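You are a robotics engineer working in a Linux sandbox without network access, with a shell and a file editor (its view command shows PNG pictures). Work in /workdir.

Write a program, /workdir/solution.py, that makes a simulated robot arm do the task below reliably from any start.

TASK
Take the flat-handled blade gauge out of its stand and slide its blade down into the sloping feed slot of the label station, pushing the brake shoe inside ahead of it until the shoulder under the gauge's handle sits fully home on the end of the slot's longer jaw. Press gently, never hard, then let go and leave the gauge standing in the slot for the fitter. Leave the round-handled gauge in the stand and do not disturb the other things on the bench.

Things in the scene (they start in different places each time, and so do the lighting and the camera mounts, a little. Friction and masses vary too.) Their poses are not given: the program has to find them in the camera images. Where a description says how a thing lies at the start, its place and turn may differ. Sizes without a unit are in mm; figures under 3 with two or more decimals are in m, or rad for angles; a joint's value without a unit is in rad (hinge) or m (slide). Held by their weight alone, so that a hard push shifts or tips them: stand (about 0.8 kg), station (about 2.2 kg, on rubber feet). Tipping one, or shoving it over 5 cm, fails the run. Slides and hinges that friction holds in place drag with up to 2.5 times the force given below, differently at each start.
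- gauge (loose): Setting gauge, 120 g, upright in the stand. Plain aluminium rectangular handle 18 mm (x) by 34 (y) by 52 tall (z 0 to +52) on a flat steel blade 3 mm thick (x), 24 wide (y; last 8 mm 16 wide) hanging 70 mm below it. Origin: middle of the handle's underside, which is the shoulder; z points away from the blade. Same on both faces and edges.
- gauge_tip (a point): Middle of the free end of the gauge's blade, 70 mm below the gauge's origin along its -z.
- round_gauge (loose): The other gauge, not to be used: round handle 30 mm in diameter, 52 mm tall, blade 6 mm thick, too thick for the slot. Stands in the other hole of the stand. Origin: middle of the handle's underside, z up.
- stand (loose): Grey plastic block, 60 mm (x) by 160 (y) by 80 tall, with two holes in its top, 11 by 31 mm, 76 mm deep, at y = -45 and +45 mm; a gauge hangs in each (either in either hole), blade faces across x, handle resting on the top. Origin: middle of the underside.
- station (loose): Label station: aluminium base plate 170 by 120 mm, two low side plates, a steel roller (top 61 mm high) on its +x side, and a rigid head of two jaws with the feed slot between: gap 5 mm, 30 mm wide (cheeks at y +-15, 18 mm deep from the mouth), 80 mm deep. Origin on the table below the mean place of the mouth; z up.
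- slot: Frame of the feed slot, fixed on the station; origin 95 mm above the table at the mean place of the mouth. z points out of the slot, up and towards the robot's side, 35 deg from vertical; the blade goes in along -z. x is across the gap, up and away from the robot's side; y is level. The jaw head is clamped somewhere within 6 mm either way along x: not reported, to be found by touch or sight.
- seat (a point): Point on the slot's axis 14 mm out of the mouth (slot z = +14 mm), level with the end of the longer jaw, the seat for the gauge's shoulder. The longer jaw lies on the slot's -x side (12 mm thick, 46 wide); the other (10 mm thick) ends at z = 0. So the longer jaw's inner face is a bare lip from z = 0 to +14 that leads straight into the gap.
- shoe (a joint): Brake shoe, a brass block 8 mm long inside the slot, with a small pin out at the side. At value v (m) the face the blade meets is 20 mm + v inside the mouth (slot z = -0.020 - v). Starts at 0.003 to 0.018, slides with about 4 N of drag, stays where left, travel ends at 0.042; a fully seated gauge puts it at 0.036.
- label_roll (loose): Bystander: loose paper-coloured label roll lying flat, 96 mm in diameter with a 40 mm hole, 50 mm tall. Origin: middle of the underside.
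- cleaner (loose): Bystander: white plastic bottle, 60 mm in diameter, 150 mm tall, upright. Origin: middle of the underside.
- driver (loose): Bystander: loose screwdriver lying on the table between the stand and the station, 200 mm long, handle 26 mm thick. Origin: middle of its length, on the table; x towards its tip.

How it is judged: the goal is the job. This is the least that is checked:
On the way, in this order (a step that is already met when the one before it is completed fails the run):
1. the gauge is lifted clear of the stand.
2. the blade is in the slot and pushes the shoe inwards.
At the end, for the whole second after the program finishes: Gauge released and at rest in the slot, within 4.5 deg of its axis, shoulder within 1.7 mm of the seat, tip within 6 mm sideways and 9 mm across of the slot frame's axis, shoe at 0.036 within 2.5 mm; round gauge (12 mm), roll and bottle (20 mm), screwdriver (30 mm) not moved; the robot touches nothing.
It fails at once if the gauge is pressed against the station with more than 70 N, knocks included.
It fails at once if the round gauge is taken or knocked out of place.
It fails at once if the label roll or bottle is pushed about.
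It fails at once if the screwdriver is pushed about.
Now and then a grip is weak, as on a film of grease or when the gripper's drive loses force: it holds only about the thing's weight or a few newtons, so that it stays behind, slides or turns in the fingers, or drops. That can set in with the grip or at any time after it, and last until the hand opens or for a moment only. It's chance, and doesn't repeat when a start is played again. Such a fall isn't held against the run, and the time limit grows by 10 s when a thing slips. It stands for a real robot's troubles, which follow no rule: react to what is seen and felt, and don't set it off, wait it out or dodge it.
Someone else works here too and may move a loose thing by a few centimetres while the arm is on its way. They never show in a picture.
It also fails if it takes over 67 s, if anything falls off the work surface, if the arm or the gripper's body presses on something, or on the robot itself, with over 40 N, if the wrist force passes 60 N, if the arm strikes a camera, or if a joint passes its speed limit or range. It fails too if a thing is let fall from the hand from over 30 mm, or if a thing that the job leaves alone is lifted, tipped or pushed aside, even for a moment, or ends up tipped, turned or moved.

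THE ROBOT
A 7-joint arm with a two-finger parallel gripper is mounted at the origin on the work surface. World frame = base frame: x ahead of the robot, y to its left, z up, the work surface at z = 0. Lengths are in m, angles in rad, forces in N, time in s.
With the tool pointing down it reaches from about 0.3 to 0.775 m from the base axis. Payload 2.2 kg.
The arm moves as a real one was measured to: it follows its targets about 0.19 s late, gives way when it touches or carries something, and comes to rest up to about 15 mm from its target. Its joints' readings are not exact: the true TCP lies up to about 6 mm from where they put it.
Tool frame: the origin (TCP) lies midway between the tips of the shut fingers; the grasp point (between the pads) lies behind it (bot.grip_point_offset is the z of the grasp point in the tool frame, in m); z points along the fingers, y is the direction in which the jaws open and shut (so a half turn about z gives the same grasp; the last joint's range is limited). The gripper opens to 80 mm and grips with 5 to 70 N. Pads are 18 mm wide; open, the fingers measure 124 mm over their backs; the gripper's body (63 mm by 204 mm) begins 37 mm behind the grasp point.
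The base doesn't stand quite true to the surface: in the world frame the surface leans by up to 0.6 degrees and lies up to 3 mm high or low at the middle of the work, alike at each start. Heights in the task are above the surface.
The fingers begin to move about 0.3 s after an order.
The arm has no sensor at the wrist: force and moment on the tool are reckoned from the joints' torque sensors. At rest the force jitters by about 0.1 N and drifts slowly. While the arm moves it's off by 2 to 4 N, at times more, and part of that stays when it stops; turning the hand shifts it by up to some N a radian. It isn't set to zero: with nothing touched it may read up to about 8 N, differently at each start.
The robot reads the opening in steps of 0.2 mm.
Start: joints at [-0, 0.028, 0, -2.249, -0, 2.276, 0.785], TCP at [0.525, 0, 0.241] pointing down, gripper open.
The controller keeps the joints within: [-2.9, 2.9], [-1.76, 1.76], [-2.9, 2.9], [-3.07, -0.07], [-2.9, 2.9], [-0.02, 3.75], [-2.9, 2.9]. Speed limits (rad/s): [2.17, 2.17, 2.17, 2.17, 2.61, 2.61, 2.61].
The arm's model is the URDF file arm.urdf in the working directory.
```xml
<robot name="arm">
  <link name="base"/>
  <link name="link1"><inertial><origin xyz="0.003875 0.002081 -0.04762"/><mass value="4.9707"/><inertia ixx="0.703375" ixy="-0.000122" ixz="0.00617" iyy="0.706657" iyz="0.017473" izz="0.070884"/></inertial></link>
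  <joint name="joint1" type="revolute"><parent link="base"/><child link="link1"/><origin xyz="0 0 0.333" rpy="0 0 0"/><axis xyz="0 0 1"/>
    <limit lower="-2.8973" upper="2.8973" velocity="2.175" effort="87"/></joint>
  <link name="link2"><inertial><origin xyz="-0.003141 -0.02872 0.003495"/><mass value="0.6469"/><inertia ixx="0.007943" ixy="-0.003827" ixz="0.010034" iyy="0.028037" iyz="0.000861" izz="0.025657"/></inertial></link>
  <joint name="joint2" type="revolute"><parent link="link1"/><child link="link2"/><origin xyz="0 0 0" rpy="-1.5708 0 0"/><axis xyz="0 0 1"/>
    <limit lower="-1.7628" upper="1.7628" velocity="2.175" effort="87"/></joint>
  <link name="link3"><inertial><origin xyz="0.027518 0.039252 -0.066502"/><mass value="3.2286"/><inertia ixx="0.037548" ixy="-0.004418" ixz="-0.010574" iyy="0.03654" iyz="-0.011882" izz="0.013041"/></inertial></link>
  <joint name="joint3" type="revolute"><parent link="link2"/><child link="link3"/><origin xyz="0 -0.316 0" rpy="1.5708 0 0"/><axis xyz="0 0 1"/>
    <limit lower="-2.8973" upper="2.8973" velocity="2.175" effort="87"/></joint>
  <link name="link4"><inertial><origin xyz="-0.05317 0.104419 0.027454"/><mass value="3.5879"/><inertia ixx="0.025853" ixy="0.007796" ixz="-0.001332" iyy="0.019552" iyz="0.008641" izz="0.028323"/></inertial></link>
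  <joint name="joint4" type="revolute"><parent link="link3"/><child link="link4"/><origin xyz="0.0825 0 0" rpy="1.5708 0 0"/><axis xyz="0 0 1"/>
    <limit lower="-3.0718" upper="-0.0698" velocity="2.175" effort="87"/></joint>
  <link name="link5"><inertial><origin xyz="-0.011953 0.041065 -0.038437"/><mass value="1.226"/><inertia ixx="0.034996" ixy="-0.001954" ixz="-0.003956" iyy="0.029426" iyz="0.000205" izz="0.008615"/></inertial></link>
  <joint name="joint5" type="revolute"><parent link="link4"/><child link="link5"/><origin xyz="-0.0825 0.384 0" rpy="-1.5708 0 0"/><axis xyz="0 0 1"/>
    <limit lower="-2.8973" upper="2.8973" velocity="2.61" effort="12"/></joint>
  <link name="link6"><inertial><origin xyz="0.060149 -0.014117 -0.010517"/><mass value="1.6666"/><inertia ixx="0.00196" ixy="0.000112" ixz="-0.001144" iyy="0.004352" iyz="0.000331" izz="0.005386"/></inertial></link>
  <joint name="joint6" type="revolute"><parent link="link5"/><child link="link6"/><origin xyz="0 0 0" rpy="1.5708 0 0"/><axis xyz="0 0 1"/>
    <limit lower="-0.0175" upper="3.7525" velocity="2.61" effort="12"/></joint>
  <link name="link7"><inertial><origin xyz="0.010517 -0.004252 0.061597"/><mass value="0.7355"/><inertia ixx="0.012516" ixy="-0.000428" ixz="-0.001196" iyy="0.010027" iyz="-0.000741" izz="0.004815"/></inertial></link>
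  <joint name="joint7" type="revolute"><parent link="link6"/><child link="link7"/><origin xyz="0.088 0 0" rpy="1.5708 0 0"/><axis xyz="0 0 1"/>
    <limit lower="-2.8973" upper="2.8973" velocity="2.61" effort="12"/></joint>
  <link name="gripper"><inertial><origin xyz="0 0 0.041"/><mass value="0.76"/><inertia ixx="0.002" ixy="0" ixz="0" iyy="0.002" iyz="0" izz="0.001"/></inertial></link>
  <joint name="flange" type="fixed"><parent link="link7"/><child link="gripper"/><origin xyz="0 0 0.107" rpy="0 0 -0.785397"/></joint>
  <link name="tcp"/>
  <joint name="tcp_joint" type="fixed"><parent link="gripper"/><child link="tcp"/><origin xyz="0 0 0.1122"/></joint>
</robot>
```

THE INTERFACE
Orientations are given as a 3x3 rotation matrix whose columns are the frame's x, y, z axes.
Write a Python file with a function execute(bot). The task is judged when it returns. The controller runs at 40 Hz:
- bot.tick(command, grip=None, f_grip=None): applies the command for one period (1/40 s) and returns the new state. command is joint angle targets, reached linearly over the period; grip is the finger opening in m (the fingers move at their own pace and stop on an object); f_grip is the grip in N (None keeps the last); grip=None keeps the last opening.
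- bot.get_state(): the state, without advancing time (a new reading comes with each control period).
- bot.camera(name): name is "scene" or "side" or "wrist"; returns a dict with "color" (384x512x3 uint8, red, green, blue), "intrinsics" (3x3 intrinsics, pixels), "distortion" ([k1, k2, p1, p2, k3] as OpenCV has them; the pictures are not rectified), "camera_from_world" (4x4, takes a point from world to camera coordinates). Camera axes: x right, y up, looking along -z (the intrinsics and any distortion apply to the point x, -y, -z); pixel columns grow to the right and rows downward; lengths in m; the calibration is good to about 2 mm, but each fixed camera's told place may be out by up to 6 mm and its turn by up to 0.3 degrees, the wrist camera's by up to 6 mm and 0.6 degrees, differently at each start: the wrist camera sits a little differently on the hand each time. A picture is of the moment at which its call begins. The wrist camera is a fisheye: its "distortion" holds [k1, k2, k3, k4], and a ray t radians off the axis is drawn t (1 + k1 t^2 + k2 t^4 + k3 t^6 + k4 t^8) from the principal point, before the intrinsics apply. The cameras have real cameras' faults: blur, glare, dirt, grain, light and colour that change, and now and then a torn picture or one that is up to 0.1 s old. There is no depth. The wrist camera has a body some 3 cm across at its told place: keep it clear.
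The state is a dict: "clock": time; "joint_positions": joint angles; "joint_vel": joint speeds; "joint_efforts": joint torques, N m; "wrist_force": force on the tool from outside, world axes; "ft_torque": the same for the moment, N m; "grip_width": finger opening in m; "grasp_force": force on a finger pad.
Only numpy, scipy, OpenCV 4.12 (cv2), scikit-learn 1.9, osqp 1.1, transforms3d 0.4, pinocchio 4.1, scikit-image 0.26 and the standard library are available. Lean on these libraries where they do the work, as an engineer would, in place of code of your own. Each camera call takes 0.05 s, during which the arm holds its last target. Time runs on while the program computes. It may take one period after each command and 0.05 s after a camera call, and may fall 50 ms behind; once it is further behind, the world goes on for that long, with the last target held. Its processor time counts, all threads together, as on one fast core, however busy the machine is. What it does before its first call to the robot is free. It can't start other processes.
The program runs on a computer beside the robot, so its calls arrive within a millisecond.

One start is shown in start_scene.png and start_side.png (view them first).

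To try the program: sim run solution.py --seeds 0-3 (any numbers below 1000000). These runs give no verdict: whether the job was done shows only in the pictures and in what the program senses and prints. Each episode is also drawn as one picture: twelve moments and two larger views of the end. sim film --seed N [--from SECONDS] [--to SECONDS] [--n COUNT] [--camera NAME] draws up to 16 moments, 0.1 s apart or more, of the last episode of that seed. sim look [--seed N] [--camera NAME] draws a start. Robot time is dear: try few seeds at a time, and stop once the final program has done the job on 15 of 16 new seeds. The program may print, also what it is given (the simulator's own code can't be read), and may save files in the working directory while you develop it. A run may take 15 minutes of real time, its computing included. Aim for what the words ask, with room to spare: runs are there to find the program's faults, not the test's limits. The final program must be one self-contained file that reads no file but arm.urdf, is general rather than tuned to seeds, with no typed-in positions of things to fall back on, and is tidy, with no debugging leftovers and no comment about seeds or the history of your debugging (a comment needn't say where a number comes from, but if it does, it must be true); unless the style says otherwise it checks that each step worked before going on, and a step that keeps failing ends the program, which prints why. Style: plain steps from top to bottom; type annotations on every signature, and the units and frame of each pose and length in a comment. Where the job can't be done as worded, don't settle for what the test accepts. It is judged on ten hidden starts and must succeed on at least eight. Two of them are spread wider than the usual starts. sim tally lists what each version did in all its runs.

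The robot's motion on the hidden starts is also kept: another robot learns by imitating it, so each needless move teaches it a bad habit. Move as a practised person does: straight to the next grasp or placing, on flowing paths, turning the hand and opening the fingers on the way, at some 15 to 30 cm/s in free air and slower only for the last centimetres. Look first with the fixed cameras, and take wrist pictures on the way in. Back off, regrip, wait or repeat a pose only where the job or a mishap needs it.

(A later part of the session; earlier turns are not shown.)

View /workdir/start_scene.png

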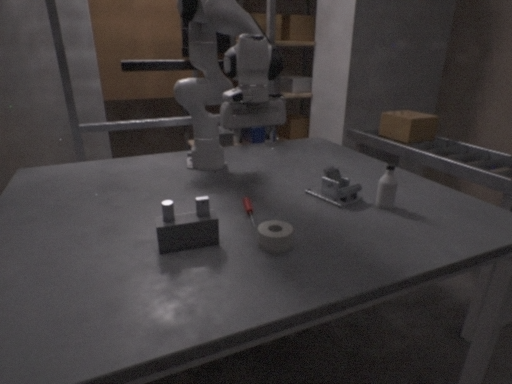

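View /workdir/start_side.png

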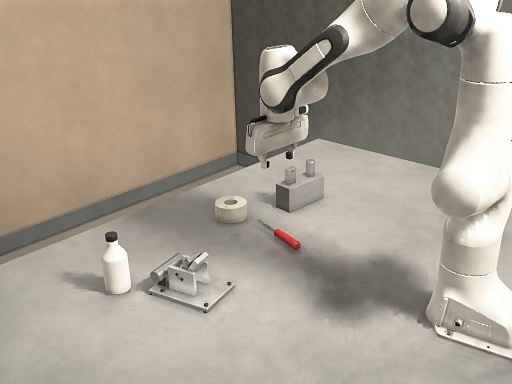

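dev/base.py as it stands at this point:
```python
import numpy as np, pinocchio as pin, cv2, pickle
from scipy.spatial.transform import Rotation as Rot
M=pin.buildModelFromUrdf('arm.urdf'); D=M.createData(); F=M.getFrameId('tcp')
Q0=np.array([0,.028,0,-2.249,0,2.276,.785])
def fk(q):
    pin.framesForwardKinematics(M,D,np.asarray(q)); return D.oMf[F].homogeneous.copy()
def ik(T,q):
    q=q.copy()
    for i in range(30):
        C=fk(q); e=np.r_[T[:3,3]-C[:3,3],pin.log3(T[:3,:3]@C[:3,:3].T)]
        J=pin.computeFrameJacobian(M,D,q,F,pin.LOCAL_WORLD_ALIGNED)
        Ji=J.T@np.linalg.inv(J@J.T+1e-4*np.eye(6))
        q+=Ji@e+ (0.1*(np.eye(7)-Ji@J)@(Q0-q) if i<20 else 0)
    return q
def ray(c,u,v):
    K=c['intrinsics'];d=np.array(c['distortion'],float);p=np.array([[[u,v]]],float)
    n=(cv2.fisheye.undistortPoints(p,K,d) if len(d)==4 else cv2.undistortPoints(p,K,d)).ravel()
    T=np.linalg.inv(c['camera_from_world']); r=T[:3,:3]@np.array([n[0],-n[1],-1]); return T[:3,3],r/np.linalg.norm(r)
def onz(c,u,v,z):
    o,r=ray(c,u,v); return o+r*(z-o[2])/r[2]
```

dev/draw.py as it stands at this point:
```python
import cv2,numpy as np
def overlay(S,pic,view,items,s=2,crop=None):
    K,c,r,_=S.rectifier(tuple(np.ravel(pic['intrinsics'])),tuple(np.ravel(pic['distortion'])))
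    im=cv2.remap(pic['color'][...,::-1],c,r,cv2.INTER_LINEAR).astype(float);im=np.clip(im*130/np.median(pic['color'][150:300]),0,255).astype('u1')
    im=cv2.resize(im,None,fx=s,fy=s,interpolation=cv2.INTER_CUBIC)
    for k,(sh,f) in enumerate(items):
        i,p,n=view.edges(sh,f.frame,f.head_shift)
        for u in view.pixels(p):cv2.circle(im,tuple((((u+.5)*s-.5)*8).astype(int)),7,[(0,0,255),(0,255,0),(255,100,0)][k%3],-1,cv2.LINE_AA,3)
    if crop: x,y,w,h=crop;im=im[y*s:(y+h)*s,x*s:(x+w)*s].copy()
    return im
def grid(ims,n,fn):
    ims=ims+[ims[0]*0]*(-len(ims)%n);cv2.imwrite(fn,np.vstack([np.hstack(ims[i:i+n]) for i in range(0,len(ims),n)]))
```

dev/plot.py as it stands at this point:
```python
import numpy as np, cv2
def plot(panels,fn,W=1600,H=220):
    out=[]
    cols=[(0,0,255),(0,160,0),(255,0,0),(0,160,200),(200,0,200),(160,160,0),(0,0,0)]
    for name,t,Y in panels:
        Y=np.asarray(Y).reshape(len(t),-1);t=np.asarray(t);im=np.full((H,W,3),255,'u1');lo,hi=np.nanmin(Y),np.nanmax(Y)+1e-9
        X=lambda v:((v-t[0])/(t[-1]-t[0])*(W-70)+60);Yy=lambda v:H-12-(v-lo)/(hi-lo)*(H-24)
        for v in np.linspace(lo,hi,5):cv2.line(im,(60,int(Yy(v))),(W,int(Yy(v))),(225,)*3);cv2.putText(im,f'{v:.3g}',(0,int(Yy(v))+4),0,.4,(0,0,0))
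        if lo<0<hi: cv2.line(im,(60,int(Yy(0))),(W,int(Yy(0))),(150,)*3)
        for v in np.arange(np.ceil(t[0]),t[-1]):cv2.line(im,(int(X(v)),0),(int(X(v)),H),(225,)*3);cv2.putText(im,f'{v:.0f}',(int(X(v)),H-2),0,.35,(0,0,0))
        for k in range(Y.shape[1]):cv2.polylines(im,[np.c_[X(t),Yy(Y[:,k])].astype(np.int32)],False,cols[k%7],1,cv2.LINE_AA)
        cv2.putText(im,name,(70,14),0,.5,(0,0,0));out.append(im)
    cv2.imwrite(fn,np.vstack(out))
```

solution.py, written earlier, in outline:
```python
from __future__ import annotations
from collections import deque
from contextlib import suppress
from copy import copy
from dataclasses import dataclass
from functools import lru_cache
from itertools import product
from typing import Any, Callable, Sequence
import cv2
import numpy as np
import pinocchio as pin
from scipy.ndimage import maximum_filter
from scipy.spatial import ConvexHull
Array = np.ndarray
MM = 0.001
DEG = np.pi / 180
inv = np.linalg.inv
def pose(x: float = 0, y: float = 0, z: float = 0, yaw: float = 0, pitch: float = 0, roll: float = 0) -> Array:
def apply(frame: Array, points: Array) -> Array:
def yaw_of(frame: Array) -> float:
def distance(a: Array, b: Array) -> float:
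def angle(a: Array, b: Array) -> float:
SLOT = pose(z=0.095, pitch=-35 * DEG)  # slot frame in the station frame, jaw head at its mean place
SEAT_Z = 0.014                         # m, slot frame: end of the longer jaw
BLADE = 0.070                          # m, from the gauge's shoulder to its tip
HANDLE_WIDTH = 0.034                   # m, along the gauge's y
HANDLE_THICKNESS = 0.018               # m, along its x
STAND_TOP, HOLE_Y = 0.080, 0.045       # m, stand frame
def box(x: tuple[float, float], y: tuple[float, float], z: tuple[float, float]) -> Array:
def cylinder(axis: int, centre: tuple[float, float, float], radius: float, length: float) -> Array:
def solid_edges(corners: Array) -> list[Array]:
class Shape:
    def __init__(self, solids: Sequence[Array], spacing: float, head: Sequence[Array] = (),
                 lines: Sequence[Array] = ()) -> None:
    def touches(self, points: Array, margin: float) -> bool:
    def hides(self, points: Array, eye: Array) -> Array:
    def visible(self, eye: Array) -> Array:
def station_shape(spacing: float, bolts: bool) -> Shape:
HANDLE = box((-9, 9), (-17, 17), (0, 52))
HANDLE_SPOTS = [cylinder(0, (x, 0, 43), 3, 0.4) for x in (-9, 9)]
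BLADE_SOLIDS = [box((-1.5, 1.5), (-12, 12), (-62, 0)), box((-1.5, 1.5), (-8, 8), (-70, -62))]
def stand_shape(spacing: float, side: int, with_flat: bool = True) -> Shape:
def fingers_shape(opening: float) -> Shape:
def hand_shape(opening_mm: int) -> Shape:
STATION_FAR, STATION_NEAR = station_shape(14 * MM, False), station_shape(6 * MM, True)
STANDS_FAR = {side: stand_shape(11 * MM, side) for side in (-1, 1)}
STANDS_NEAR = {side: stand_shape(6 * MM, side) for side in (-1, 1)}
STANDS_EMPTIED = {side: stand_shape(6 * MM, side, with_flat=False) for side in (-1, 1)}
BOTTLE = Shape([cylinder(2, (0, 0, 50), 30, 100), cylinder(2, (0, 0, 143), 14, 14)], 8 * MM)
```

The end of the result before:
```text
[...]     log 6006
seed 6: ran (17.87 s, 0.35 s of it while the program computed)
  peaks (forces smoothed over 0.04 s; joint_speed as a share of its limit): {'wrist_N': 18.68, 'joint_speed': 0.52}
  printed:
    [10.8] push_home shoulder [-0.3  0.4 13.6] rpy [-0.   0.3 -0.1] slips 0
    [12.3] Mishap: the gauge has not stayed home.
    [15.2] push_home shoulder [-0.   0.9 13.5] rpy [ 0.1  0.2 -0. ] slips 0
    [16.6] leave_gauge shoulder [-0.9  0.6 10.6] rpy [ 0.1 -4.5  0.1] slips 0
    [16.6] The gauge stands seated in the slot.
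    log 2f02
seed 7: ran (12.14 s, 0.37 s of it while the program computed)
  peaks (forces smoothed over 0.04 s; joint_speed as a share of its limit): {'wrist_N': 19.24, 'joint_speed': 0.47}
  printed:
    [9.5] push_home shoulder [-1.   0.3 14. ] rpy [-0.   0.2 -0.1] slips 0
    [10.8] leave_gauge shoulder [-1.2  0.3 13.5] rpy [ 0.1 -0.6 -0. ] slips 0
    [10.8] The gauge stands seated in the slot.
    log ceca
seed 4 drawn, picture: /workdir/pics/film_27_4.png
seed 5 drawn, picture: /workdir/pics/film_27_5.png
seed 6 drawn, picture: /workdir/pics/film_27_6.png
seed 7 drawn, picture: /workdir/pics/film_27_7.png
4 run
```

```bash
cd /workdir; cat > dev/t5.py <<'E'
import sys;sys.path.insert(0,'dev');sys.path.insert(0,'.')
from base import *;from draw import *;import solution as S
from solution import MM,DEG,pose
np.set_printoptions(precision=1,suppress=True,linewidth=170);ims=[]
for tag,ts in (('6a3c',10),('c4e3',11),('93ca',12),('114e',11),('35cf',11),('6006',10.5),('2f02',11.5),('ceca',10)):
  R=pickle.load(open(f'data/run_{tag}.pkl','rb'))
  for i,(tt,n,c) in [(i,p) for i,p in enumerate(R['pics']) if ts<p[0]<ts+1.3][:2]:
    x=max([x for x in R['fits'] if x[0]==i and x[1]=='STATION_NEAR'],key=lambda x:x[3]);v=S.View(c,c['camera_from_world']);v.projection,v.eye=x[5],x[6]
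    slot=x[2]@S.SLOT@pose(x[4]);vb=v.behind([(S.STATION_FAR,slot@S.inv(S.SLOT))]);o=''
    frames=[slot@pose(-MM,0,z,pitch=-.002/(.084-z)*(z>.015)) for z in np.arange(.012,.065,.002)]
    for fr in S.search(S.GAUGE_FAR,[vb],frames,S.grid((0,.002,0),.001)@slot[:3,:3].T,2,2):
        f=S.fit(S.GAUGE,vb,S.Fit(fr),(.4,1,1.5,.7,.5,.5,0),(5,3));G=S.inv(slot)@f.frame
        o+=f' | {(S.inv(slot)@fr)[2,3]*1e3:.0f} {f.score:.2f} {G[:3,3]*1e3} {np.degrees(pin.rpy.matrixToRpy(G[:3,:3]))}'
        if o.count('|')==1:ims.append(overlay(S,c,vb,[(S.GAUGE,f)],3,(290,210,160,200)))
    print(tag,f'{tt:.1f}',o)
grid(ims,5,'pics/m.png')
E
python3 dev/t5.py; python3 dev/show.py 35cf >/dev/null; python3 dev/t5.py >/dev/null
```

View /workdir/pics/m.png

View /workdir/pics/p.png

```text
6a3c 10.7  | 12 0.41 [-1.2  2.8 11. ] [ 0.2 -0.1 -0.1] | 18 0.30 [-1.2  2.8 18.7] [ 0.4 -1.7 -0.2]
c4e3 11.8  | 12 0.48 [-1.2 -1.6 12.5] [-0.1  0.   0. ] | 22 0.26 [-0.9 -1.7 21.6] [-0.1 -1.8  0. ]
93ca 12.6  | 12 0.50 [-1.1  1.7 13.1] [-0.3 -0.3  0.1] | 22 0.32 [-1.1  1.7 22.4] [-0.4 -1.8  0.1]
114e 11.6  | 12 0.40 [-1.3 -1.8 11. ] [0.3 0.3 0.1] | 24 0.27 [-1.1 -2.3 23.9] [-0.3 -2.   0.2]
35cf 11.9  | 14 0.50 [-1.4  0.9 14. ] [ 0.1  0.3 -0.1] | 30 0.24 [-1.   0.9 30. ] [ 0.2 -2.2 -0.1]
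6006 11.2  | 14 0.62 [-1.3 -0.  14.1] [ 0.2  0.1 -0. ] | 36 0.27 [-1.1 -0.4 36.2] [-0.5 -2.5  0.1]
2f02 12.1  | 14 0.55 [-1.4  0.9 13.4] [-0.1  0.1 -0. ] | 28 0.28 [-1.1  0.7 28.3] [-0.4 -2.1  0. ]
2f02 12.2  | 14 0.58 [-1.3  1.  14. ] [-0.   0.1  0. ] | 28 0.28 [-1.2  0.6 29.2] [-0.7 -2.2  0.1]
ceca 10.8  | 12 0.49 [-1.3  0.3 12.4] [0.1 0.4 0. ] | 64 0.20 [-1.4  0.1 65.3] [ 0.9 -4.6 -0.1]
```

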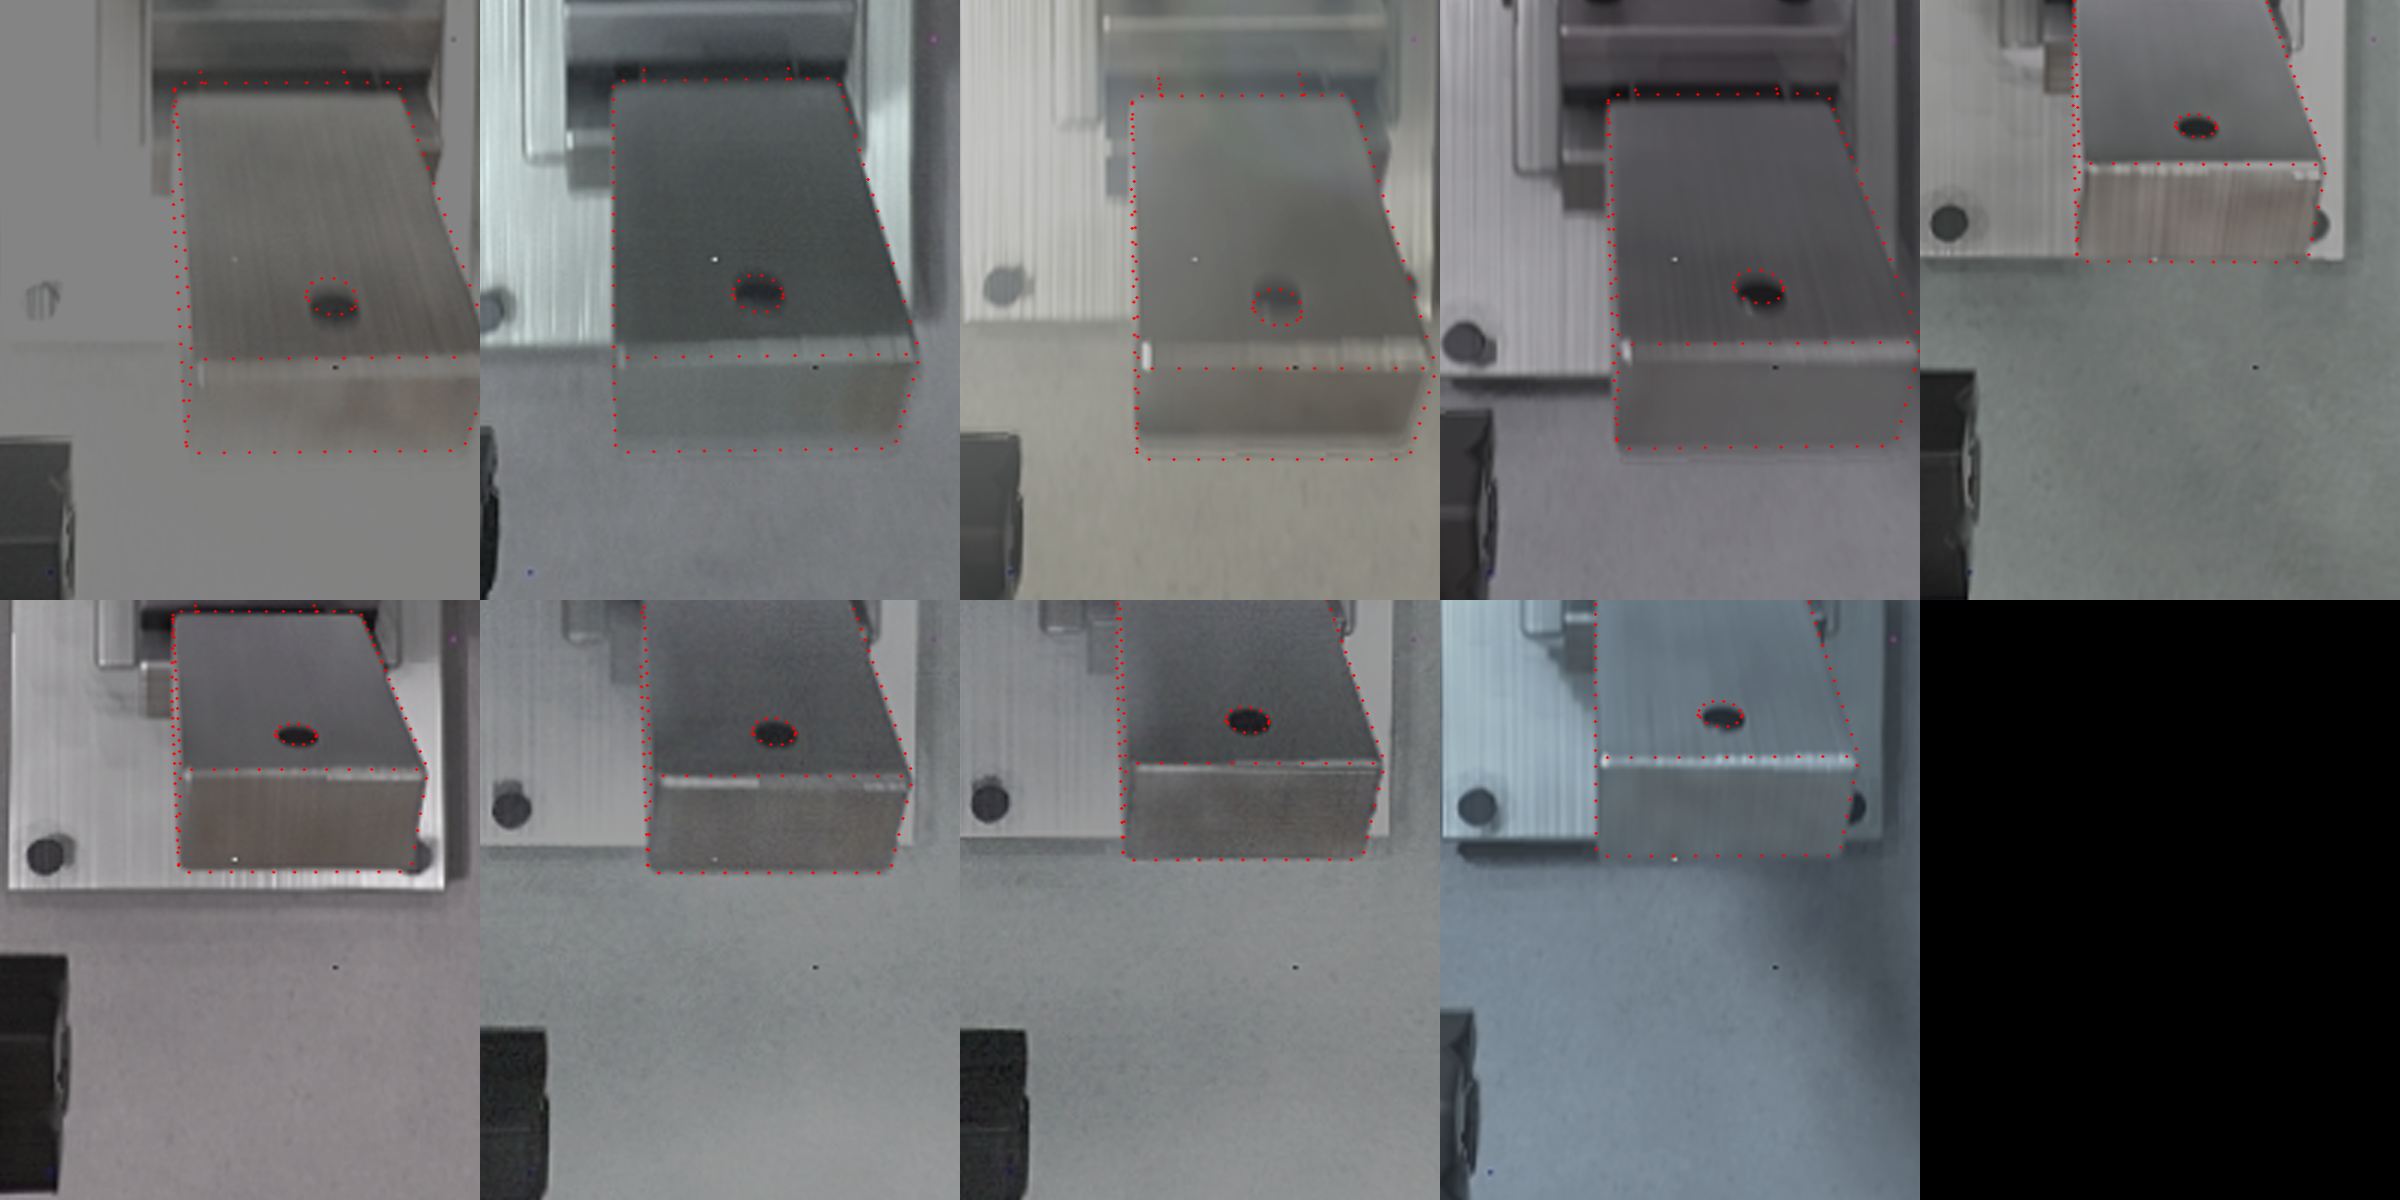

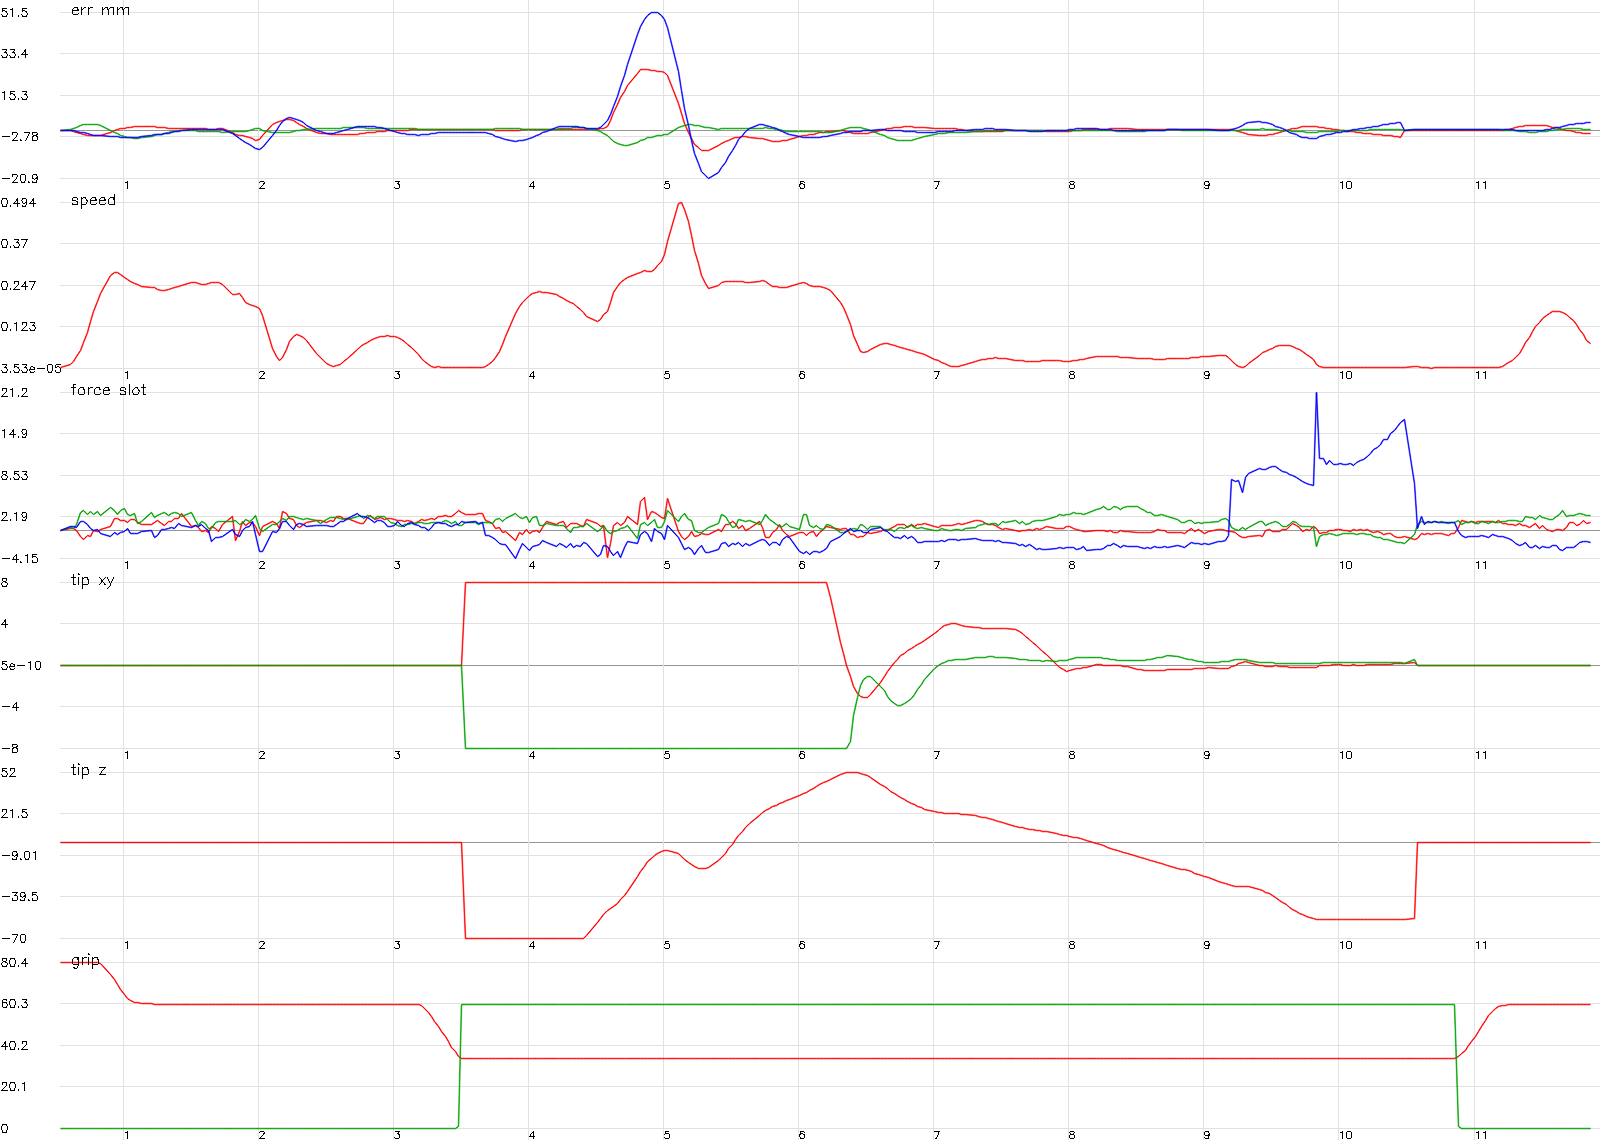

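```bash
cd /workdir; cat > dev/jp.py <<'E'
import sys;sys.path.insert(0,'dev')
from base import *;from plot import plot
R=pickle.load(open(f'data/run_{sys.argv[1]}.pkl','rb'));T=[x for x in R['ticks'] if x[1]['clock']<float(sys.argv[2])]
t=np.array([x[1]['clock'] for x in T]);c=np.array([x[0] for x in T]);q=np.array([x[1]['joint_positions'] for x in T]);r=np.array([x[2] for x in T])
plot([('q',t,q),('cmd-q',t,c-q),('q-ref',t,q-r),('v',t,[x[1]['joint_vel'] for x in T]),('vref',t,np.gradient(r,t,axis=0)),('tcp',t,[fk(a)[:3,3] for a in q])],'pics/p.png',H=230)
E
python3 dev/jp.py 35cf 8
```

View /workdir/pics/p.png

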